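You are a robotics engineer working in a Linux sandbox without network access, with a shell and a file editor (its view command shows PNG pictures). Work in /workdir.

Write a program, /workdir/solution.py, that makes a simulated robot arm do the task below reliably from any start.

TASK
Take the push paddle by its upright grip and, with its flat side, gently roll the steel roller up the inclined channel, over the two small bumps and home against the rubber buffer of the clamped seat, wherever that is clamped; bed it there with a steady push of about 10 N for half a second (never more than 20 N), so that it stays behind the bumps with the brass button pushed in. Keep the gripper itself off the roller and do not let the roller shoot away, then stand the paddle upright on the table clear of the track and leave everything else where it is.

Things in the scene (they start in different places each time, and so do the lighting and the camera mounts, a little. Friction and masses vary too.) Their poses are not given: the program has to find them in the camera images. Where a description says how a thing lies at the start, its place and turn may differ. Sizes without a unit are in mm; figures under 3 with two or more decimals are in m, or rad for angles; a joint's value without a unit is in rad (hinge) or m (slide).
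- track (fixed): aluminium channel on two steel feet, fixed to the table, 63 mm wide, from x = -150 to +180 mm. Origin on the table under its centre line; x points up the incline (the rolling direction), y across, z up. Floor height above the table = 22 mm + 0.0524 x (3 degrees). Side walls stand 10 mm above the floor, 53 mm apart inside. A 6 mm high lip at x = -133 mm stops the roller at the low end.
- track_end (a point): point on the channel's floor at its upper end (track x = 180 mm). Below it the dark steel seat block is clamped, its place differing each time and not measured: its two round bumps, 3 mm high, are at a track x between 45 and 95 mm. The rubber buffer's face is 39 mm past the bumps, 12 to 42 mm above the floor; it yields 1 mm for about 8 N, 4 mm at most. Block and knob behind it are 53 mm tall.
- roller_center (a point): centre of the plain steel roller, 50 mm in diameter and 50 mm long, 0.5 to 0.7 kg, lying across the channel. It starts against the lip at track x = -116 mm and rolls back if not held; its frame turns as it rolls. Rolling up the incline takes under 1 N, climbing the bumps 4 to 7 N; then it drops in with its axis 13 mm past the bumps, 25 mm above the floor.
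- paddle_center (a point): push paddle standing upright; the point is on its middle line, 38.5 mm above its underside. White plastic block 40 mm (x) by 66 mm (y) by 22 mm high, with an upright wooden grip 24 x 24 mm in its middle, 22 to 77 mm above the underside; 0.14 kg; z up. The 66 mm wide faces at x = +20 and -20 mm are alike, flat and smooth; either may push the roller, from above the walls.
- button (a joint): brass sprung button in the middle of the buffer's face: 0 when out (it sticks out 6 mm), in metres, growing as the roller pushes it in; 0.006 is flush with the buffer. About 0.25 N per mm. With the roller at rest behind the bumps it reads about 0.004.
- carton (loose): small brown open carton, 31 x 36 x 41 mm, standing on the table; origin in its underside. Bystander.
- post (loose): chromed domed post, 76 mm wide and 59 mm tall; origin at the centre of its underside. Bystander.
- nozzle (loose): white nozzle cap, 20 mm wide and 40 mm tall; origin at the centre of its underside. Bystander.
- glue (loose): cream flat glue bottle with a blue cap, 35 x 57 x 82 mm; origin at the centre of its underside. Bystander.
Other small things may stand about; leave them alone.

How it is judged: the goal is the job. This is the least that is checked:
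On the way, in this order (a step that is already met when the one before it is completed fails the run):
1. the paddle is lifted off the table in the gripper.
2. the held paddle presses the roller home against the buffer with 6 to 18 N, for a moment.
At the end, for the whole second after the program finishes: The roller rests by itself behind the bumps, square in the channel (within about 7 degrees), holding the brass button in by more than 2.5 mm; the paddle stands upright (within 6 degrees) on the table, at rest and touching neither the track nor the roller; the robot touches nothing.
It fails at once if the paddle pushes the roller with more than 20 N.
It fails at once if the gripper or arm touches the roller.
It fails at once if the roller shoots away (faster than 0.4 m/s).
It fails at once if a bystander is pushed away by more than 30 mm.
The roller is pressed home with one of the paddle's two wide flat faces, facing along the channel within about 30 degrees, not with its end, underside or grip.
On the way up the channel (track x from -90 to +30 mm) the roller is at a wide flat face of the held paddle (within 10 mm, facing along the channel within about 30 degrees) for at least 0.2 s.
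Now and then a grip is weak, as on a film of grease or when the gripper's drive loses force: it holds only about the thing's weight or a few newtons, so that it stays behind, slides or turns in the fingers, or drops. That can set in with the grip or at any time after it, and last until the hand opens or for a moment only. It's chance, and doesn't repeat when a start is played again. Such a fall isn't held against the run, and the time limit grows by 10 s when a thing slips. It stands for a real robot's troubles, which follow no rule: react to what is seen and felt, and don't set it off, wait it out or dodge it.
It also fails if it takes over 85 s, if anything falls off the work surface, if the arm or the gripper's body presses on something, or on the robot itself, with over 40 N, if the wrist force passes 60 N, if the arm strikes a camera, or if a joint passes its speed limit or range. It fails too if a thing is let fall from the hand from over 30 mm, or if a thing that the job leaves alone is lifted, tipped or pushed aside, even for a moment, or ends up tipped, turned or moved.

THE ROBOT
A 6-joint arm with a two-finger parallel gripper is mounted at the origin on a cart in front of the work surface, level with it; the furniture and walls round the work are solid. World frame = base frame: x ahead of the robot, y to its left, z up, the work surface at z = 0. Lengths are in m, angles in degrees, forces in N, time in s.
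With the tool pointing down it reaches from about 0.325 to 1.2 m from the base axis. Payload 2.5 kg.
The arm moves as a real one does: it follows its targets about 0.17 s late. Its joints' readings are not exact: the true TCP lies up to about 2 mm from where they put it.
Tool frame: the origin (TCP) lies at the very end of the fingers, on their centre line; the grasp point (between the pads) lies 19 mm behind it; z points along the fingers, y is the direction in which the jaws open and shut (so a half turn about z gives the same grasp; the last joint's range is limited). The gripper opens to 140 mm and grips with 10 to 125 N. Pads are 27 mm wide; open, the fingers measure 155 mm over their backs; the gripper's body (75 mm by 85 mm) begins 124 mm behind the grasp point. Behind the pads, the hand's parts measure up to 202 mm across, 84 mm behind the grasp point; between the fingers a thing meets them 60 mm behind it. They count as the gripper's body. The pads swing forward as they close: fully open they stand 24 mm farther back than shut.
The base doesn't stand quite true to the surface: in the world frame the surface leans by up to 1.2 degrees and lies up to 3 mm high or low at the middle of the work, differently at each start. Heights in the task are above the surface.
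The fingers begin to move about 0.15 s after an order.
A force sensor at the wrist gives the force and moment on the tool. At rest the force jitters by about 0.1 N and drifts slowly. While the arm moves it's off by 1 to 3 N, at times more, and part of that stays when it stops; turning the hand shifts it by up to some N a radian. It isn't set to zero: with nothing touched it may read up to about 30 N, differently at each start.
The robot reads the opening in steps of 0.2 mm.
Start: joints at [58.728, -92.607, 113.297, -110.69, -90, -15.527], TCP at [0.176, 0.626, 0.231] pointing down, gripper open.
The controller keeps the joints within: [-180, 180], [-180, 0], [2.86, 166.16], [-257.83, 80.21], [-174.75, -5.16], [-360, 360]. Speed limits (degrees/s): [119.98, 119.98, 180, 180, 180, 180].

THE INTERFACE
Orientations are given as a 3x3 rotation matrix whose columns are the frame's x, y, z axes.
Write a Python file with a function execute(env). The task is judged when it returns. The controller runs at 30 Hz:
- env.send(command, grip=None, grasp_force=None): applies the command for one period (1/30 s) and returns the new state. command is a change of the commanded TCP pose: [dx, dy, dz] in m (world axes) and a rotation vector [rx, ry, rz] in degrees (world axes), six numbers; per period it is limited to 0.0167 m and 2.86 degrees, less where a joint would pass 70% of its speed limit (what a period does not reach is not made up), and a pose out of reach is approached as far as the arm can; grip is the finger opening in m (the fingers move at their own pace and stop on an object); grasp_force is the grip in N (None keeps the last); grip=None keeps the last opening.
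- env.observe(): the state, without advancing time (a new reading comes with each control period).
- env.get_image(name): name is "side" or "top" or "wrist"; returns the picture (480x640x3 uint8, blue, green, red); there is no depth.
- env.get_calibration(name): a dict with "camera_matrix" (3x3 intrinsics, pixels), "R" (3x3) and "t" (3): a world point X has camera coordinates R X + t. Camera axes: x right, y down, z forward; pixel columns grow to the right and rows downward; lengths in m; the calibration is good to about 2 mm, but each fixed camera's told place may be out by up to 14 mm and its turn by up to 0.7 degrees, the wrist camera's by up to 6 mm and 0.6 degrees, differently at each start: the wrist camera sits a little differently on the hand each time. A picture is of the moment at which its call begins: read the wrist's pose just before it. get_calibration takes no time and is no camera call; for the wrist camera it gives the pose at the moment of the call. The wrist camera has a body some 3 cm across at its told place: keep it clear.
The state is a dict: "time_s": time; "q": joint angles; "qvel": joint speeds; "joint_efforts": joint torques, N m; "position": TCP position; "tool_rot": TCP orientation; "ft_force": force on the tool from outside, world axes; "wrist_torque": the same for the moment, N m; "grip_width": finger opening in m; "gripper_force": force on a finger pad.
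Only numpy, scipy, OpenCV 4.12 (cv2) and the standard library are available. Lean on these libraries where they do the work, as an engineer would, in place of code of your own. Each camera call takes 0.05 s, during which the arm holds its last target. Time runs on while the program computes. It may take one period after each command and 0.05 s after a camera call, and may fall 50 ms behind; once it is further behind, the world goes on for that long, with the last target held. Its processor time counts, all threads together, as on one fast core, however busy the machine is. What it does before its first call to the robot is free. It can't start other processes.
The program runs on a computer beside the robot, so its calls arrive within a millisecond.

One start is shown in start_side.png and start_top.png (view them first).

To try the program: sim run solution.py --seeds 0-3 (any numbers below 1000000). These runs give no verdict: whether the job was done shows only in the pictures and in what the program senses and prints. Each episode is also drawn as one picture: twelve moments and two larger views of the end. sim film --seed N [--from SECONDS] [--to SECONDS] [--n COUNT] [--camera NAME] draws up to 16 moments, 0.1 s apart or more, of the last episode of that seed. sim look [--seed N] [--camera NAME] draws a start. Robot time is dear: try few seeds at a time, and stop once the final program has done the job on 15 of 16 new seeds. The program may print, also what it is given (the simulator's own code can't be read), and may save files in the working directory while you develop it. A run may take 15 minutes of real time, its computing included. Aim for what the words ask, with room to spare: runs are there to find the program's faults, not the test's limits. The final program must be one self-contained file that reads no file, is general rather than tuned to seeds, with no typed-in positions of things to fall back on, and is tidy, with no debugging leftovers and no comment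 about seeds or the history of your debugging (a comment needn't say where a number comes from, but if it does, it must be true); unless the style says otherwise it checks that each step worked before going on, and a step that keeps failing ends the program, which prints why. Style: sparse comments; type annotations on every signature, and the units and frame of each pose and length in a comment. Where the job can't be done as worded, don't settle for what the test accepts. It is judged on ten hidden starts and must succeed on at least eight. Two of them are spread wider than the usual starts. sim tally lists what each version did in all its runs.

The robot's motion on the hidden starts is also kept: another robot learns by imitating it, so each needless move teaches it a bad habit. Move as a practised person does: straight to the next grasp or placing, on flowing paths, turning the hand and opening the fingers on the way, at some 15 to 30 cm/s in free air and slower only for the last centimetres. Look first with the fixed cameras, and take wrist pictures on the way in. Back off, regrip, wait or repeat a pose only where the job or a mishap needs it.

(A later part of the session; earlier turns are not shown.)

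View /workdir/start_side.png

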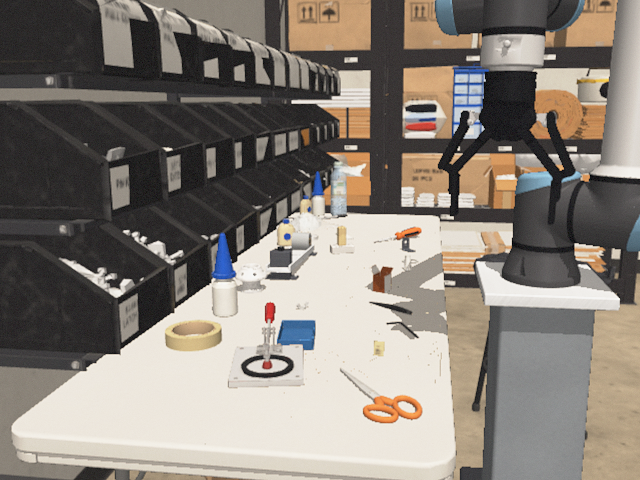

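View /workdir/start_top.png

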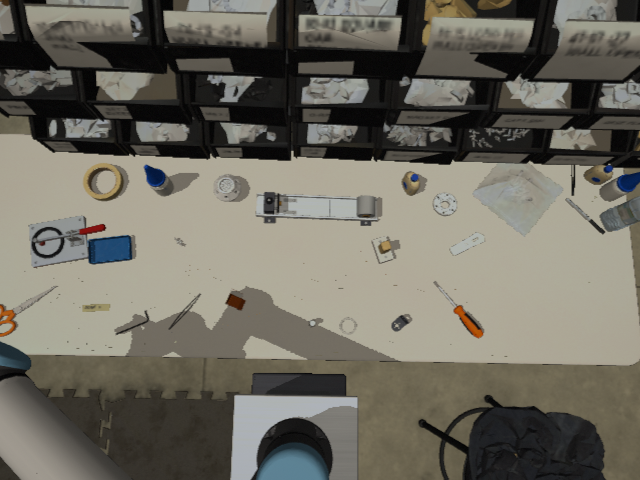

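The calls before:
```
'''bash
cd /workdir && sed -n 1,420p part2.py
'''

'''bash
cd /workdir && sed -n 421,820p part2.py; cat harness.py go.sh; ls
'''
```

```text


# ---------------------------------------------------------------- moving

PERIOD = 1 / 30  # s
LAG = 0.17  # s by which the arm trails its targets
CAMERA_TIME = 0.05  # s
TURN_RADIUS = 0.15  # m of path that a turn of one rad counts as
GRIP_FORCE = 32.0  # N
DOWN = pose(rotvec=(np.pi, 0, 0))  # tool frame pointing down, its x along the parent's


def hand_pose(hand: Array) -> Array:
    """Tool pose from hand coordinates: TCP x, y, z (m), heading, lean about world x, y (rad)."""
    return pose(hand[:3], (*hand[4:], 0)) @ pose(rotvec=(0, 0, hand[3])) @ DOWN


def hand_coordinates(tool: Array, near: float) -> Array:
    """Inverse of hand_pose, with the heading nearest to `near` (rad)."""
    up = -tool[:3, 2]
    lean = np.cross((0, 0, 1), up)
    lean *= np.arccos(np.clip(up[2], -1, 1)) / (np.linalg.norm(lean) + 1e-12)
    return np.r_[tool[:3, 3], near + wrap(heading(pose(rotvec=-lean) @ tool) - near), lean[:2]]


def raised(hand: Array, height: float) -> Array:
    """The hand coordinates moved up by `height` m."""
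    return hand + (0, 0, height, 0, 0, 0)


class Path:
    """Straight runs through hand coordinates with rounded corners, timed for gentle motion."""

    def __init__(self, hands: Sequence[Array], rounding: Sequence[float]) -> None:
        self.scale = np.r_[1, 1, 1, [TURN_RADIUS] * 3]
        knots = np.array(hands) * self.scale
        lengths = np.linalg.norm(np.diff(knots, axis=0), axis=1) + 1e-9
        shares = np.linspace(0, 1, 20, endpoint=False)[:, None]
        pieces, start = [], knots[0]
        for i, radius in enumerate(rounding, 1):
            before = min(radius / lengths[i - 1], 0.95 if i == 1 else 0.5)
            after = min(radius / lengths[i], 0.95 if i == len(rounding) else 0.5)
            entry = knots[i] + before * (knots[i - 1] - knots[i])
            leave = knots[i] + after * (knots[i + 1] - knots[i])
            pieces += [start + shares * (entry - start),
                       (1 - shares) ** 2 * entry + 2 * shares * (1 - shares) * knots[i] + shares ** 2 * leave]
            start = leave
        self.points = np.vstack(pieces + [start + shares * (knots[-1] - start), knots[-1]])

    def timing(self, speed: float, braking: float, first_speed: float, last_speed: float,
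               creep: float) -> tuple[Array, Array]:
        """Times (s) and the places along the path then; m/s, m/s^2, last `creep` m at last_speed."""
        reach = np.r_[0, np.cumsum(np.linalg.norm(np.diff(self.points, axis=0), axis=1) + 1e-9)]
        stations = np.linspace(0, reach[-1], 300)
        places = np.interp(stations, reach, np.arange(len(reach)))
        gap = stations[1]
        bend = np.linalg.norm(np.diff(self.at(places) * self.scale, 2, axis=0), axis=1) / gap ** 2
        bend = uniform_filter1d(np.pad(bend, 1), 9)
        squares = np.minimum(speed ** 2, 1.0 / (bend + 1e-6))
        squares[stations >= reach[-1] - creep] = last_speed ** 2
        squares[0] = first_speed ** 2
        squares = np.minimum.accumulate(squares - 2 * 0.6 * stations) + 2 * 0.6 * stations
        squares = np.minimum.accumulate((squares + 2 * braking * stations)[::-1])[::-1] - 2 * braking * stations
        speeds = np.sqrt(np.maximum(squares, 0))
        return np.r_[0, np.cumsum(2 * gap / (speeds[1:] + speeds[:-1] + 1e-9))], places

    def at(self, place: float | Array) -> Array:
        return np.stack([np.interp(place, np.arange(len(self.points)), column)
                         for column in self.points.T], axis=-1) / self.scale


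class Arm:
    """Keeps the commanded pose and runs paths against the clock."""

    def __init__(self, env: Any) -> None:
        self.env = env
        self.state = env.observe()
        self.target = hand_coordinates(self.tool, 0.0)
        self.opening: float | None = None  # m
        self.velocity = np.zeros(6)  # of the tool: m/s and rad/s, world axes
        self.last_look = 0.0  # s
        self.rest = self.force.copy()  # N, world frame: what the sensor reads with nothing touched

    @property
    def tool(self) -> Array:
        return tool_pose(self.state)

    @property
    def hand(self) -> Array:
        return hand_coordinates(self.tool, self.target[3])

    @property
    def time(self) -> float:
        return self.state["time_s"]

    @property
    def force(self) -> Array:
        return self.state["ft_force"]

    @property
    def since_look(self) -> float:
        return self.time - self.last_look

    def step(self, target: Array) -> None:
        change = target - self.target
        change /= max(1, np.linalg.norm(change[:3]) / 0.016, np.linalg.norm(change[3:]) / 0.049)
        turn = hand_pose(self.target + change)[:3, :3] @ hand_pose(self.target)[:3, :3].T
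        command = np.r_[change[:3], Rotation.from_matrix(turn).as_rotvec(degrees=True)]
        before, then = self.tool, self.time
        self.state = self.env.send(command, grip=self.opening, grasp_force=GRIP_FORCE)
        self.target = self.target + change
        turned = cv2.Rodrigues(self.tool[:3, :3] @ before[:3, :3].T)[0].ravel()
        self.velocity = np.r_[self.tool[:3, 3] - before[:3, 3], turned] / (self.time - then)
        if np.linalg.norm(self.force - self.rest) < 5:
            self.rest += 0.02 * (self.force - self.rest)

    def hold(self, duration: float) -> None:
        for _ in range(round(duration / PERIOD)):
            self.step(self.target)

    def halt(self) -> None:
        """Draw the target back to where the arm is."""
        here = self.hand
        while np.abs(self.target - here).max() > 1e-6:
            self.step(here)

    def set_fingers(self, opening: float) -> None:
        """Order an opening (m) and wait until the fingers have stopped."""
        self.opening = opening
        self.hold(0.2)
        for _ in range(45):
            before = self.state["grip_width"]
            self.hold(PERIOD)
            if abs(self.state["grip_width"] - before) < 1e-4:
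                break

    def struck(self) -> bool:
        return bool(np.linalg.norm(self.force - self.rest) > 14)

    def relieve(self) -> None:
        """Give way to whatever the hand still presses on."""
        for _ in range(30):
            load = self.force - self.rest
            if np.linalg.norm(load) < 6:
                return
            self.step(self.target + np.r_[0.0003 * load / np.linalg.norm(load), 0, 0, 0])

    def look(self, name: str) -> View:
        self.state = self.env.observe()
        self.last_look = self.time
        calibration = self.env.get_calibration(name)
        return View(name, self.env.get_image(name), calibration, self.state, self.velocity)

    def move(self, route: Callable[[], list[Array]], rounding: Sequence[float] = (),
             speed: float = 0.25, braking: float = 0.5, first_speed: float = 0.0,
             last_speed: float = 0.0, creep: float = 0.0, stop: Callable[[], bool] | None = None,
             due: Callable[[], bool] | None = None, see: Callable[[View], None] | None = None) -> bool:
        """Run through the route, which may shift on the way; False if `stop` ended it.

        Whenever a wrist picture is `due`, one is taken for `see` without stopping.
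        """
        start = self.target
        path = Path([start] + route(), rounding)
        times, places = path.timing(speed, braking, first_speed, last_speed, creep)
        clock, then = 0.0, self.env.observe()["time_s"]
        offset = np.zeros(6)
        while True:
            looking = due is not None and due()
            now = self.env.observe()["time_s"]
            clock, then = clock + min(now - then, PERIOD + CAMERA_TIME), now
            elapsed = clock + PERIOD + looking * CAMERA_TIME / 2
            place = np.interp(elapsed, times, places)
            shifted = Path([start] + route(), rounding)
            offset = 0.8 * (offset + path.at(place) - shifted.at(place))
            path = shifted
            self.step(path.at(place) + offset)
            if stop is not None and stop():
                return False
            if looking:
                see(self.look("wrist"))
            if elapsed >= times[-1] and np.abs((self.target - path.at(place)) * path.scale).max() < 2e-4:
                return True


# ---------------------------------------------------------------- the job

GRASP_HEIGHT = 0.043  # m, paddle frame z of the finger tips: they then pass above the roller
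PUSH_HEIGHT = 0.0165  # m, floor frame z of the paddle's underside
APPROACH_OPENING = 0.056  # m
REGRIP_OPENING = 0.044  # m
CLUTTER_HEIGHT = 0.094  # m, table frame z that clears the tallest bystander
CLUTTER_MARGIN = 0.012  # m kept between the paddle and bystanders
CAMERA_REACH = 0.09  # m, tool frame x of the camera's outer side
PRESS_FORCE = 10.0  # N
CONTACT_SPEED = 0.028  # m/s, on meeting the roller and over the bumps
LANDING_SPEED = 0.008  # m/s
CROOKED = 0.0075  # m of apparent sag beyond which a grasp is not fit for pushing
ATTEMPTS = 12
RELEASED_SPREAD = (0.003, 0.003, 0.002, 0.02, 0.02, 0.05)  # m and rad, paddle frame
RESTS = [pose((0, 0, height), turn) for height, turn in (  # of a dropped paddle: m, rad, table frame
    (0.0, (0, 0, 0)), (0.032, (0, 0, 0)), (0.027, (0.15, 0, 0)), (0.011, (0.35, 0, 0)),
    (0.018, (0.6, 0, 0)), (0.012, (0, 0.6, 0)), (0.022, (0, 1.66, 0)), (0.037, (1.85, 0, 0)))]


class Slip(Exception):
    """The paddle has moved in the fingers or left them."""


class Job:
    def __init__(self, env: Any) -> None:
        self.arm = Arm(env)
        self.scene = Scene()
        self.top = self.arm.look("top")
        find_track(self.scene, self.top)
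        if not find_paddle(self.scene, self.top, [np.eye(4)], STANDING_SPREAD):
            raise Failure("the paddle is not to be seen in the top picture")
        self.clutter = Clutter(self.scene, self.top)
        self.home = self.on_table(self.scene["paddle"][:3, 3])  # m, table frame: where it stood
        self.held = np.eye(4)  # paddle frame in the tool frame
        self.held_rows = np.zeros(2)  # where the wrist camera saw the grip's ends at the grasp
        self.held_opening = GRIP_SIDE  # m
        self.sag = 0.0  # m by which a crooked grasp may leave the paddle hanging lower than `held`
        self.push_heading = 0.0  # rad, world frame, of the hand while it pushes
        self.seated = False  # the roller has been seen to rest behind the bumps
        self.bedded = False  # it has had its steady push

    # Poses of the hand

    def grasp_hand(self, turn: float, above: float = 0.0) -> Array:
        """Hand at the paddle's grip or `above` it (m), with the heading nearest to `turn`."""
        tool = self.scene["paddle"] @ pose((0, 0, GRASP_HEIGHT + above), (0, 0, np.pi / 2)) @ DOWN
        if abs(wrap(heading(tool) - turn)) > np.pi / 2:
            tool = tool @ pose(rotvec=(0, 0, np.pi))
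        return hand_coordinates(tool, turn)

    def carrying(self, place: Vector, turn: float) -> Array:
        """Hand that holds the paddle upright at a place (m, table frame) with a heading (rad)."""
        tool = self.scene.table() @ pose(place, (0, 0, turn)) @ DOWN @ pose(-self.held[:3, 3])
        return hand_coordinates(tool, turn)

    def on_table(self, point: Array) -> Array:
        """A world point in the table frame."""
        return apply(np.linalg.inv(self.scene.table()), point)

    def paddle_place(self) -> Array:
        """Where the held paddle is being sent; m, table frame."""
        return self.on_table((hand_pose(self.arm.target) @ self.held)[:3, 3])

    def channel_place(self, roller: float, across: float = 0.0, height: float = PUSH_HEIGHT) -> Array:
        """Paddle's place (table frame) with its face on a roller at floor frame x = roller; m."""
        return self.on_table(apply(self.scene["floor"], (roller - ROLLER_RADIUS - PADDLE_FACE, across, height)))

    def pushing(self, roller: float, across: float = 0.0, height: float = PUSH_HEIGHT) -> Array:
        turn = self.scene.state[TRACK][2] + np.pi / 2
        turn += np.pi * round((self.push_heading - turn) / np.pi)
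        return self.carrying(self.channel_place(roller, across, height), turn)

    def progress(self) -> float:
        """Floor frame x (m) of a roller that touches the held paddle."""
        paddle = np.linalg.inv(self.scene["floor"]) @ self.arm.tool @ self.held
        return float(paddle[0, 3] + PADDLE_FACE + ROLLER_RADIUS)

    def clear_of_rack(self, x: Array, turn: Array) -> Array:
        """Whether the camera keeps off the rack with the TCP at world x (m) and a heading (rad)."""
        return (x + CAMERA_REACH * np.cos(turn) < self.clutter.rack - 0.09) | (np.cos(turn) < 0.3)

    def choose_headings(self) -> float:
        """Of the two ways to grasp and the two to push, take the pair with the least turning."""
        now = self.arm.target[3]
        paddle, track = self.scene["paddle"], self.scene["track"]
        farthest = max(paddle[0, 3], *apply(track, [(-0.18, 0, 0), (0.06, 0, 0)])[:, 0])
        options = []
        for grasp in heading(paddle) + np.pi * np.arange(-2.5, 3):
            for push in heading(track) + np.pi * np.arange(-2.5, 3):
                cost = 0.5 * abs(grasp - now) + abs(push - grasp)
                blocked = not self.clear_of_rack(farthest, np.linspace(grasp, push, 12)).all()
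                options.append((blocked, cost, grasp, push))
        _, _, grasp, self.push_heading = min(options)
        return grasp

    def track_room(self, places: Array) -> Array:
        """Distance (m) of places in the table frame from the track with its feet."""
        local = apply(np.linalg.inv(self.scene["track"]) @ self.scene.table(), places)
        return np.linalg.norm(np.maximum(np.abs(local[..., :2] - (0.015, 0)) - (0.165, 0.042), 0), axis=-1)

    def in_channel(self, paddle: Array, highest: float = 0.045) -> bool:
        """Whether a paddle pose faces along the channel, over it up to floor frame z = highest (m)."""
        local = np.linalg.inv(self.scene["floor"]) @ paddle
        x, y, z = local[:3, 3]
        return x > -0.17 and abs(y) < 0.021 and 0.003 < z < highest and abs(local[0, 0]) > 0.95

    def corridor_blocked(self, start: Array, ends: Array) -> Array:
        """Whether a low paddle would pass near clutter between places in the table frame."""
        return self.clutter.room(np.linspace(start, ends, 30)).min(axis=0) < PADDLE_RADIUS + CLUTTER_MARGIN

    def free_place(self, start: Array, track_margin: float) -> Array:
        """The handiest clear place to stand the paddle, not past the roller; m, table frame."""
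        grid = start[:2] + shift_grid(0.35, 0.01)
        places = np.c_[grid, np.zeros(len(grid))]
        spare = np.minimum(self.clutter.room(places) - CLUTTER_MARGIN,
                           self.track_room(places) - track_margin) - PADDLE_RADIUS
        within_reach = (np.linalg.norm(grid, axis=1) > 0.36) & (grid[:, 0] < self.clutter.rack - 0.13)
        usable = (spare > 0) & within_reach & self.clear_of_rack(grid[:, 0], self.arm.target[3])
        if self.track_room(start) < PADDLE_RADIUS:
            usable &= (grid - start[:2]) @ self.scene["track"][:2, 0] < 0.001
        if not usable.any():
            return self.home
        places = places[usable]
        cost = np.linalg.norm(places[:, :2] - start[:2], axis=1) - 1.5 * np.minimum(spare[usable], 0.012)
        return places[np.argmin(cost + 0.08 * self.corridor_blocked(start, places))]

    # Watching the grip

    def grip_ends(self, view: View, sunk: float = 0.0) -> Array:
        """Pixels of the grip's foot and its far top edge, with the paddle slid out by `sunk` m."""
        side = np.sign(self.held[0, 1]) * GRIP_SIDE / 2
        ends = [(0, side, BLOCK_TOP - sunk), (0, -side, GRIP_TOP - sunk)]
        return project(self.scene.projection(view), apply(self.scene.tool(view) @ self.held, ends))

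    def grip_rows(self, view: View, expected: Array) -> Array:
        """Picture rows, nearest the expected ones, where the wood begins and ends; else nan."""
        column = round(self.grip_ends(view)[:, 0].mean())
        slope = np.gradient(np.median(view.warmth[:, column - 8:column + 9], axis=1))
        rows = np.full(2, np.nan)
        for end, sign in enumerate((1, -1)):
            found = find_peaks(sign * slope, height=0.03, prominence=0.025)[0]
            found = found[np.abs(found - expected[end]) < 40]
            if len(found):
                row = found[np.abs(found - expected[end]).argmin()]
                before, here, after = slope[row - 1:row + 2]
                rows[end] = row + 0.5 * (after - before) / (2 * here - before - after)
        return rows

    def hanging_depth(self, view: View, square: Array) -> float:
        """About how far (m) the paddle hangs below `held`; `square` are the grip's rows for none."""
        foot, top = self.grip_rows(view, square) - square
        depths = np.linspace(0, GRIP_TOP - GRASP_HEIGHT, 8)
        if np.isnan(foot + top):
            return depths[-1]
        rises = np.array([(self.grip_ends(view) - self.grip_ends(view, depth))[:, 1] for depth in depths])
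        sunk = np.interp(-top, rises[:, 1], depths)
        swung = 0.0006 * abs(foot + np.interp(sunk, depths, rises[:, 0]))
        return float(sunk + swung)

    def feel_hold(self) -> bool:
        """Stop test for moves with the paddle; it raises Slip rather than returning true."""
        state = self.arm.state
        if abs(state["grip_width"] - self.held_opening) > 0.002 or state["gripper_force"] < 0.5 * GRIP_FORCE:
            raise Slip("the grip gave way")
        return False

    def see_hold(self, view: View) -> None:
        foot, top = self.grip_rows(view, self.held_rows) - self.held_rows
        LOG("change", foot, top)
        if not abs(foot) < 2.0 or top < -2.5:
            raise Slip("the paddle slid in the fingers")

    def feel_way(self) -> bool:
        """The same, also minding the wrist force."""
        if self.arm.struck():
            raise Slip("the paddle met something")
        return self.feel_hold()

    def roller_is_seated(self, view: View) -> bool:
        """Look for the brass bush in its end, from the paddle's face up to the seat."""
        floor, projection = self.scene["floor"], self.scene.projection(view)
        seated = self.scene.state[BUMPS] + ROLLER_SEATED
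        places = np.arange(min(self.progress(), seated - 0.012), seated + 0.005, 0.001)
        near_end = ROLLER_RADIUS * np.sign(floor[:3, 1] @ view.tool[:3, 0])
        bush = np.insert(shift_grid(0.009, 0.002) + (0, ROLLER_RADIUS), 1, near_end, axis=1)
        pixels = project(projection, apply(floor, bush + places[:, None, None] * (1, 0, 0)))
        warmth = cv2.remap(view.warmth, pixels.astype(np.float32), None, cv2.INTER_LINEAR).mean(axis=1)
        LOG("seated", float(np.ptp(warmth)), (places[warmth.argmax()] - seated) * 1e3)
        return bool(places[warmth.argmax()] > seated - 0.007)

    def see_way(self, view: View) -> None:
        """Check the hold, and sharpen the track's pose from close by."""
        self.see_hold(view)
        undisturbed = not self.seated and self.progress() < ROLLER_START - 0.003
        self.scene.update(view, FIXTURE if undisturbed else ("track", "seat"), search=4, least=0.45)
        LOG("way", self.scene.last, self.scene.state * 1e3)

    # Steps

    def approach(self) -> None:
        """Pass over the track, sharpening the estimate on the way, and come down round the grip."""
        arm, scene = self.arm, self.scene
        turn = self.choose_headings()
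        middle = scene["track"][:2, 3] + (0, 0.05)
        middle *= np.clip(np.linalg.norm(middle), 0.45, 0.58) / np.linalg.norm(middle)
        share = np.linalg.norm(middle - arm.target[:2])
        share /= share + np.linalg.norm(middle - scene["paddle"][:2, 3])
        over = np.r_[middle, 0.18, arm.target[3] + 1.15 * share * (turn - arm.target[3]), 0, 0]
        onward = (middle - arm.target[:2]) / np.linalg.norm(middle - arm.target[:2])
        sightings = {FINGERS: 0, FIXTURE: 0, ("paddle",): 0}

        def due() -> bool:
            here = arm.hand
            if not sightings[FIXTURE] and (middle - here[:2]) @ onward > (0.15 if sightings[FINGERS] else 0.27):
                return False
            overdue = not sightings[("paddle",)] and np.linalg.norm(here[:2] - scene["paddle"][:2, 3]) < 0.05
            return here[2] > 0.07 and arm.since_look > (0.1 if overdue else 0.36)

        def see(view: View) -> None:
            for names in (FIXTURE, ("paddle",)) if sightings[FINGERS] else (FINGERS,):
                sightings[names] += scene.update(view, names)
                LOG("update", names[0], scene.last, scene.state * 1e3)
            if sightings[FINGERS]:
                arm.opening = APPROACH_OPENING

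        def unsure() -> bool:
            return arm.struck() or (arm.hand[2] < 0.1 and not all(sightings.values()))

        arrived = arm.move(lambda: [over, self.grasp_hand(turn, 0.085), self.grasp_hand(turn)], (0.3, 0.05),
                           speed=0.28, braking=0.28, stop=unsure, due=due, see=see)
        if not arrived:
            arm.halt()
        if not sightings[FIXTURE]:
            raise Failure("the wrist camera did not find the fingers and the track")
        self.home = self.on_table(scene["paddle"][:3, 3])
```

```text
        self.clutter = Clutter(scene, self.top)
        if not arrived:
            raise Slip("the way down to the paddle was not sure")

    def grasp(self) -> None:
        arm = self.arm
        arm.hold(0.1)
        arm.set_fingers(0.0)
        self.held_opening = arm.state["grip_width"]
        standing = np.linalg.inv(arm.tool) @ self.scene["paddle"]
        turn = np.sign(standing[1, 0]) * np.pi / 2
        self.held = pose((standing[0, 3], 0, standing[2, 3]), (0, 0, turn)) @ DOWN
        view = arm.look("wrist")
        square = self.grip_ends(view)[:, 1]
        rows = self.grip_rows(view, square)
        self.held_rows = np.array([rows[0], rows[1] if rows[1] < square[1] + 12 else square[1]])
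        self.sag = self.hanging_depth(view, square)
        LOG("held", standing[:3, 3] * 1e3, rows - square, self.sag * 1e3, arm.state["gripper_force"], self.held_opening * 1e3)
        if abs(self.held_opening - GRIP_SIDE) > 0.004 or np.isnan(rows[0]):
            raise Slip("the fingers did not close flat on the grip")
        if self.sag < CROOKED:
            self.sag = 0.0

    def entry_from_above(self) -> tuple[float, float]:
        """Gap to the roller and sideways offset (m, floor frame) that keep the paddle off clutter.

        Where room is short the gap is negative: the descending face wedges the roller forward.
        """
        def room(gap: float, across: float) -> float:
            back = [self.channel_place(ROLLER_START - gap - PADDLE_FACE, across + y)
                    for y in np.linspace(-0.033, 0.033, 9)]
            return min(self.clutter.room(np.array(back)).min(), CLUTTER_MARGIN)

        if room(0.006, 0) >= CLUTTER_MARGIN:
            return 0.006, 0.0
        gap = -0.0035
        return gap, max(np.linspace(-0.018, 0.018, 7), key=lambda across: room(gap, across) - 0.1 * abs(across))

    def bring_to_roller(self) -> None:
        """Lift the paddle and bring its face up to the roller from behind, low if the way is clear."""
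        arm = self.arm
        start, turn = self.paddle_place(), arm.target[3]
        roller = self.scene.state[BUMPS] - 0.025 if self.seated else ROLLER_START
        gap, across = 0.038, 0.0
        entry = self.channel_place(roller - gap)
        height = entry[2] + 0.006
        if self.track_room(np.linspace(start, entry, 30)).min() < PADDLE_RADIUS + 0.002:
            gap, height = 0.012, 0.078
        if self.seated or self.corridor_blocked(start, entry):
            height = CLUTTER_HEIGHT
            gap, across = (0.006, 0.0) if self.seated else self.entry_from_above()
        LOG("carry", gap, height, across)
        lifted = self.carrying((*start[:2], height), turn)

        def route() -> list[Array]:
            behind = self.pushing(roller - gap, across)
            down = [raised(behind, 0.002)] if height > 0.06 else []
            touching = self.pushing(roller + max(0.003, 0.007 - gap), across)
            return [lifted, raised(behind, height - entry[2]), *down, touching]

        arm.move(route, (0.018, 0.018, 0.005) if height > 0.06 else (0.02, 0.02), speed=0.22, braking=0.35,
                 last_speed=CONTACT_SPEED, creep=0.007 if gap > 0 else 0.024, stop=self.feel_way,
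                 due=lambda: arm.since_look > 0.3, see=self.see_way)

    def roll_up(self, first_speed: float) -> None:
        """Roll it up to the bumps, braking less than gravity would so that it stays on the paddle."""
        arm = self.arm
        end = self.scene.state[BUMPS] - 0.018
        centred = min(self.progress() + 0.025, end - 0.001)
        arm.move(lambda: [self.pushing(centred), self.pushing(end)], [0.01], speed=0.11, braking=0.16,
                 first_speed=first_speed, last_speed=CONTACT_SPEED, stop=self.feel_way,
                 due=lambda: arm.since_look > 0.9 and self.progress() > end - 0.022, see=self.see_way)

    def climb_bumps(self) -> Array:
        """Ease it over; returns the wrist force (N, world frame) felt once it has run ahead."""
        arm = self.arm
        home = self.scene.state[BUMPS] + ROLLER_HOME
        end = self.pushing(home - 0.004)
        unloaded = []

        def stop() -> bool:
            if self.progress() > home - 0.011:
                unloaded.append(arm.force)
            return self.feel_way()

        arm.move(lambda: [end], speed=CONTACT_SPEED, braking=0.08, first_speed=CONTACT_SPEED,
                 last_speed=0.005, stop=stop)
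        if not unloaded:
            raise Slip("the paddle did not get past the bumps")
        return np.median(unloaded, axis=0)

    def press(self, unloaded: Array) -> None:
        """Creep on until the buffer is felt, then keep the push steady."""
        arm = self.arm
        along = self.scene["floor"][:3, 0]
        steady, began = 0.0, arm.time
        while steady < 0.55:
            push = float((unloaded - arm.force) @ along)
            beyond = self.progress() - self.scene.state[BUMPS] - ROLLER_HOME
            LOG("press", push, beyond * 1e3)
            self.feel_hold()
            if beyond > 0.008 or arm.time > began + 6:
                raise Slip("the push on the buffer did not build up")
            steady = steady + PERIOD if abs(push - PRESS_FORCE) < 1.0 else 0.0
            speed = np.clip(0.0006 * (PRESS_FORCE - push), -0.01, 0.005)
            arm.step(arm.target + np.r_[along * speed * PERIOD, 0, 0, 0])
        self.bedded = True
        print(f"Bedded the roller with {push:.1f} N, {1000 * beyond:+.1f} mm from where the buffer was seen.")

    def ease_off(self) -> None:
        """Draw back and up a little, and see that the roller stays and the paddle has come along."""
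        arm = self.arm
        back = self.scene.state[BUMPS] + ROLLER_HOME - 0.02
        end = self.pushing(back, height=PUSH_HEIGHT + 0.005)
        arm.move(lambda: [end], speed=0.08, braking=0.3, stop=self.feel_hold)
        view = arm.look("wrist")
        self.seated = self.bedded = self.roller_is_seated(view)
        if not self.seated:
            raise Slip("the roller did not stay in its seat")
        self.see_hold(view)

    def touch_down(self, travel: float, speed: float) -> None:
        """Lower the paddle at `speed` (m/s) until it is felt to stand, by at most `travel` m."""
        arm = self.arm
        end = raised(arm.target, -travel)
        forces = []

        def landed() -> bool:
            forces.append(arm.force[2])
            return arm.struck() or (len(forces) > 4 and forces[-1] - np.median(forces[:10]) > 3.0)

        touched = not arm.move(lambda: [end], speed=speed, first_speed=speed, last_speed=speed, stop=landed)
        LOG("touch", touched, self.on_table((self.arm.tool @ self.held)[:3, 3]) * 1e3)
        arm.halt()

    def put_down(self) -> None:
        """Stand the paddle at the handiest clear place on the table."""
        arm = self.arm
        start, turn = self.paddle_place(), arm.target[3]
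        place = self.free_place(start, 0.015)
        if self.corridor_blocked(start, place):
            height = CLUTTER_HEIGHT
        elif self.in_channel(arm.tool @ self.held):
            height = self.channel_place(self.progress(), height=PUSH_HEIGHT + 0.005)[2]
        else:
            height = 0.08 if self.track_room(start) < 0.005 else start[2] + 0.02
        height = max(height + self.sag, start[2])
        LOG("place", place * 1e3, height)
        route = [self.carrying((*place[:2], z), turn) for z in (height, 0.004 + 1.5 * self.sag)]
        rounding = [0.022]
        if height > start[2] + 0.003:
            route, rounding = [self.carrying((*start[:2], height), turn)] + route, [0.008] + rounding
        arm.move(lambda: route, rounding, speed=0.2, braking=0.3, last_speed=LANDING_SPEED, creep=0.001,
                 stop=self.feel_way, due=lambda: arm.since_look > 0.25, see=self.see_hold)
        self.touch_down(0.011 + 1.5 * self.sag, LANDING_SPEED)

    def let_go(self) -> None:
        """Open, rise clear and see how the paddle stands."""
        arm = self.arm
        self.scene.expect_paddle(arm.tool @ self.held, RELEASED_SPREAD)
        arm.set_fingers(APPROACH_OPENING)
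        self.rise()
        if not self.scene.update(arm.look("wrist"), ["paddle"], search=10, least=0.5):
            self.search_paddle()
        LOG("final", self.scene.last, self.scene.state[PADDLE] * 1e3)

    def rise(self) -> None:
        """Lift the open fingers clear of the grip."""
        if self.arm.target[2] < 0.1:
            above = raised(self.arm.target, 0.07)
            self.arm.move(lambda: [above], speed=0.2)
            self.arm.hold(LAG)

    def paddle_is_parked(self) -> bool:
        paddle = np.linalg.inv(self.scene.table()) @ self.scene["paddle"]
        outline = apply(paddle, BODIES["paddle"][0].points)
        return paddle[2, 2] > 0.995 and abs(paddle[2, 3]) < 0.008 and self.track_room(outline).min() > 0.008

    # Mishaps

    def bring_over_walls(self, depth: float) -> float:
        """Take a paddle hanging `depth` m low to where both walls can bear it; returns the m left."""
        arm = self.arm
        roller = float(np.clip(self.progress(), -0.075, self.scene.state[BUMPS] - 0.024))
        _, across, height = apply(np.linalg.inv(self.scene["floor"]) @ arm.tool, self.held[:3, 3])
        height = min(height, PUSH_HEIGHT + depth)
        route = [self.pushing(self.progress(), across, height), self.pushing(roller, 0.0, height)]
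        arm.move(lambda: route, [0.003], speed=0.035, braking=0.16, stop=arm.struck)
        arm.hold(LAG)
        self.seated = self.seated or self.roller_is_seated(arm.look("wrist"))
        return height - WALL_TOP

    def bring_over_table(self, depth: float) -> float:
        """Take a paddle hanging `depth` m low to just over a clear place; returns the m left."""
        arm = self.arm
        start = place = self.paddle_place()
        outline = self.on_table(apply(arm.tool @ self.held, BODIES["paddle"][0].points))
        near_clutter = (self.clutter.room(outline).min() < CLUTTER_MARGIN
                        and np.linalg.norm(start[:2] - self.home[:2]) > 0.015)
        if near_clutter or self.track_room(outline).min() < 0.002:
            place = self.free_place(start, 0.003)
            height = start[2] + (depth if start[2] > 0.07 else 0.0)
            route = [self.carrying((*point[:2], height), arm.target[3]) for point in (start, place)]
            arm.move(lambda: route, [0.006], speed=0.08, braking=0.2, stop=arm.struck)
        low = self.carrying((*place[:2], min(start[2], depth + 0.008)), arm.target[3])
        try:
            arm.move(lambda: [low], speed=0.06, braking=0.2, stop=arm.struck,
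                     due=lambda: arm.since_look > 0.2, see=self.see_hold)
        except Slip:
            arm.halt()
        return self.paddle_place()[2]

    def set_down_slipped(self) -> None:
        """Stand a paddle that is still between the pads on the walls or the table, and let go of it."""
        arm = self.arm
        view = arm.look("wrist")
        depth = self.hanging_depth(view, self.held_rows) + self.sag
        self.held_rows = self.grip_rows(view, self.held_rows)
        LOG("slipped", depth * 1e3, self.paddle_place() * 1e3, self.progress(), arm.state["gripper_force"], arm.state["grip_width"])
        past_wall_ends = self.progress() > ROLLER_START - 0.008
        if past_wall_ends and self.in_channel(arm.tool @ self.held, 0.085):
            above = self.bring_over_walls(depth)
        else:
            above = self.bring_over_table(depth)
        arm.relieve()
        if arm.state["grip_width"] > GRIP_SIDE / 2:
            self.touch_down(max(above, 0) + 0.001, 0.014)
        self.scene.expect_paddle(arm.tool @ self.held, RELEASED_SPREAD)
        arm.set_fingers(REGRIP_OPENING)

    def fit_standing(self, view: View) -> bool:
        """Fit the paddle near where it is expected, standing flat on the walls or the table."""
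        scene = self.scene
        paddle = scene["paddle"]
        support = scene["floor"] @ pose((0, 0, WALL_TOP)) if self.in_channel(paddle) else scene.table()
        local = np.linalg.inv(support) @ paddle
        scene.expect_paddle(support @ pose((*local[:2, 3], 0), (0, 0, heading(local))), STANDING_SPREAD)
        ok = scene.update(view, ["paddle"], search=20, least=0.58)
        LOG("settled", ok, scene.last, scene.state[PADDLE] * 1e3)
        return ok

    def search_paddle(self) -> None:
        """Rise and look for a paddle that has left the hand: standing, leaning on the track or lying."""
        arm, scene = self.arm, self.scene
        arm.opening = 0.11
        for height in (0.15, 0.26):
            above = np.r_[arm.target[:2], max(height, arm.target[2]), arm.target[3], 0, 0]
            arm.move(lambda: [above])
            arm.hold(LAG + 0.1)
            view = arm.look("wrist")
            found = find_paddle(scene, view, RESTS, LOOSE_SPREAD)
            LOG("search", found, scene.last, scene["paddle"][:3, 2:].T.ravel() * 1e3)
            if found and (scene["paddle"][2, 2] < 0.993 or self.fit_standing(view)):
                return
        raise Failure("the paddle is not to be found")

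    def slant_fault(self, tool: Array) -> float:
        """By how much (m) a slanting hand at this pose would come too near other things."""
        spine = apply(tool, np.outer(np.linspace(0.02, 0.42, 21), (0, 0, -1)))
        low = spine[spine[:, 2] < 0.11]
        return max(0.0, spine[-1, 0] + 0.1 - self.clutter.rack, 0.3 - np.linalg.norm(spine[-4, :2]),
                   0.065 - np.linalg.norm(spine - self.scene["roller"][:3, 3], axis=1).min(),
                   0.2 * (0.035 - self.clutter.room(low).min(initial=1.0)))

    def righting_poses(self) -> tuple[Array, Array]:
        """Tool poses that take a lying paddle from the side and that set it nearly upright."""
        lying = self.scene["paddle"].copy()
        corners = np.vstack([solid.corners for solid in BODIES["paddle"]])
        lying[2, 3] -= self.on_table(apply(lying, corners))[:, 2].min()
        direction = np.arctan2(lying[1, 2], lying[0, 2])
        axis = np.array([-np.sin(direction), np.cos(direction), 0])
        swing = np.arccos(lying[2, 2]) - 0.3
        upright = pose(rotvec=-swing * axis) @ lying
        place = self.free_place(self.on_table(lying[:3, 3]), 0.02)
        upright[:3, 3] = apply(self.scene.table(), place)
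        upright[2, 3] += 0.006 - self.on_table(apply(upright, corners))[:, 2].min()
        turn = direction + np.pi * round((self.arm.target[3] - direction) / np.pi)
        options = []
        for slant in np.radians(np.arange(0, 56, 5)):
            take = hand_pose(np.r_[apply(lying, (0, 0, 0.056)), turn, slant * axis[:2]]) @ pose((0, 0, 0.005))
            leave = upright @ np.linalg.inv(lying) @ take
            fault = self.slant_fault(take) + self.slant_fault(leave)
            options.append((fault + 0.01 * abs(slant - swing / 2), take, leave))
        return min(options, key=lambda option: option[0])[1:]

    def stand_up(self) -> None:
        """Turn a toppled paddle back on to its base."""
        arm = self.arm
        print("The paddle has toppled; standing it up.")
        taking, leaving = self.righting_poses()
        before, take, leave = (hand_coordinates(tool, arm.target[3])
                               for tool in (taking @ pose((0, 0, -0.08)), taking, leaving))
        LOG("right", take, leave)
        arm.opening = REGRIP_OPENING
        if arm.move(lambda: [before, take], [0.02], speed=0.12, braking=0.1, stop=arm.struck):
            arm.hold(LAG)
            arm.set_fingers(0.0)
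            route = [raised(take, 0.06), raised(leave, 0.03), leave]
            if abs(arm.state["grip_width"] - GRIP_SIDE) < 0.004 and arm.move(
                    lambda: route, (0.02, 0.015), speed=0.1, braking=0.1, stop=arm.struck):
                self.touch_down(0.012, LANDING_SPEED)
        arm.halt()
        arm.set_fingers(APPROACH_OPENING)
        away = hand_coordinates(hand_pose(arm.target) @ pose((0, 0, -0.07)), arm.target[3])
        arm.move(lambda: [away, raised(away, 0.03)], [0.02], speed=0.15)
        self.search_paddle()

    def recover(self) -> None:
        """Get the paddle standing free of the fingers, and find out where."""
        arm = self.arm
        arm.halt()
        arm.hold(0.25)
        arm.relieve()
        if arm.opening == 0 and arm.state["grip_width"] > GRIP_SIDE / 2:
            self.set_down_slipped()
            if self.fit_standing(arm.look("wrist")):
                return
        self.search_paddle()

    def reach_again(self) -> None:
        """Put the open fingers round the grip, wherever the paddle now stands."""
        arm, scene = self.arm, self.scene
        turn = arm.target[3]
        if arm.opening == REGRIP_OPENING:
            grasp = self.grasp_hand(turn)
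            if self.in_channel(scene["paddle"]):
                along = scene["floor"][:3, 0]
                grasp[:3] -= along * ((grasp - arm.target)[:3] @ along)  # the rear finger stops the roller
            arrived = arm.move(lambda: [grasp], speed=0.04, stop=arm.struck)
        else:
            arm.opening = APPROACH_OPENING
            if not self.clear_of_rack(scene["paddle"][0, 3], self.grasp_hand(turn)[3]):
                turn = self.grasp_hand(turn)[3] + np.pi
            arrived = arm.move(
                lambda: [self.grasp_hand(turn, 0.07), self.grasp_hand(turn)], [0.025], speed=0.15, braking=0.12,
                stop=arm.struck, due=lambda: arm.since_look > 0.3 and arm.hand[2] > scene["paddle"][2, 3] + 0.08,
                see=lambda view: scene.update(view, ["paddle"], search=8, least=0.5))
        if not arrived:
            raise Slip("the hand met something on the way to the paddle")

    def walk_back(self) -> None:
        """Let an unseated roller down to the lip behind the paddle, so that it does not run."""
        arm = self.arm
        height = PUSH_HEIGHT + self.sag
        route = [self.pushing(roller, height=height) for roller in (self.progress(), ROLLER_START - 0.006)]
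        arm.move(lambda: route, [0.002], speed=0.1, braking=0.15, stop=self.feel_way)

    def work(self) -> None:
        """Do what is left of the job, starting with the open fingers round the grip."""
        self.grasp()
        rolling = self.in_channel(self.arm.tool @ self.held)
        if self.sag:
            print("The paddle is held crooked; standing it on the table.")
            if rolling and not self.seated:
                self.walk_back()
        elif not self.bedded:
            if not rolling:
                self.bring_to_roller()
            self.roll_up(0.0 if rolling else CONTACT_SPEED)
            self.press(self.climb_bumps())
            self.ease_off()
        self.put_down()
        self.let_go()

    def run(self) -> None:
        reach = self.approach
        for _ in range(ATTEMPTS):
            try:
                if self.scene["paddle"][2, 2] < 0.55:
                    self.stand_up()
                else:
                    reach()
                    self.work()
            except Slip as slip:
                print(f"At {self.arm.time:.1f} s {slip}; taking hold afresh.")
                self.recover()
            if self.bedded and self.paddle_is_parked():
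                self.rise()
                print("The roller is seated and the paddle stands clear of the track.")
                return
            reach = self.reach_again
        raise Failure(f"the job was not done in {ATTEMPTS} attempts")


def execute(env: Any) -> None:
    try:
        Job(env).run()
    except Failure as failure:
        print(f"Gave up: {failure}.")

import pickle, os, traceback
_L=[];_E=[None]
def LOG(*a): _L.append((_E[0].observe()['time_s'],)+a)
class Rec:
    def __init__(s,e): s.e=e;s.views=[];s.states=[];s.c=None
    inj=None;t0=None;fake=False
    def f(s,r):
        if s.fake and .02<r['grip_width']<.03: r=dict(r,grip_width=.0222,gripper_force=59.)
        return r
    def observe(s): return s.f(s.e.observe())
    def send(s,c,grip=None,grasp_force=None):
        t=s.e.observe()['time_s']
        if grip!=0: s.fake=False
        if s.inj and s.t0 is None:
            m=[l[0] for l in _L if l[1]==s.inj[0]]
            if s.inj[1]<0: m=[l[0]+1.15 for l in _L if l[1]=='way'][-1:] if _L[-1:] and _L[-1][1]=='way' and sum(l[1]=='way' for l in _L)>1 and _L[-1][0]-[l[0] for l in _L if l[1]=='way'][-2]>.8 else []
            if m and t>=m[0]+s.inj[1]: s.t0=t;s.fake=s.inj[3];LOG('INJECT',s.inj)
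        if s.t0 is not None and s.inj:
            if grip!=0 or t>=s.t0+s.inj[2]-.001: s.inj=None
            else: grip=.0245
        r=s.e.send(c,grip=grip,grasp_force=grasp_force);s.states.append((r,c,grip));return s.f(r)
    def get_calibration(s,n): s.c=s.e.get_calibration(n);s.s=s.e.observe();return s.c
    def get_image(s,n):
        im=s.e.get_image(n);s.views.append((n,s.s,s.c,im));return im
_ex=execute
def execute(env):
    r=Rec(env);_E[0]=env
    if os.path.exists('inject.txt'):
        for k,line in enumerate(open('inject.txt')):
            try: open('claim%d'%k,'x').close();r.inj=eval(line);print('inject',r.inj);break
            except FileExistsError: pass
    try: _ex(r)
    except BaseException: traceback.print_exc()
    os.makedirs('runs',exist_ok=True);n=len(os.listdir('runs'))
    while True:
        try: f=open('runs/r%d.pkl'%n,'xb');break
        except FileExistsError: n+=1
    pickle.dump((r.views,r.states,_L),f);f.close();print('run',n)
cat part1.py part2.py harness.py > dev.py; rm -f claim*; sim run dev.py --seeds $1 | sed 's/peaks (forces.*limit)//; /printed:/d; s/of it while the program computed//'; rm -f inject.txt claim*
a.png
b.png
bp.py
data
dbg.py
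dev.py
f.txt
go.sh
harness.py
m0.png
m1.png
meas.py
part1.py
part2.py
pics
plot.py
probe.py
probe2.py
runs
show.py
start_side.png
start_top.png
summ.py
t_90.py
t_b2.py
t_batch.py
t_cl.py
t_delay.py
t_dims.py
t_err.py
t_fly.py
t_hold.py
t_pad.py
t_pad2.py
t_seat.py
t_tight.py
t_top.py
```

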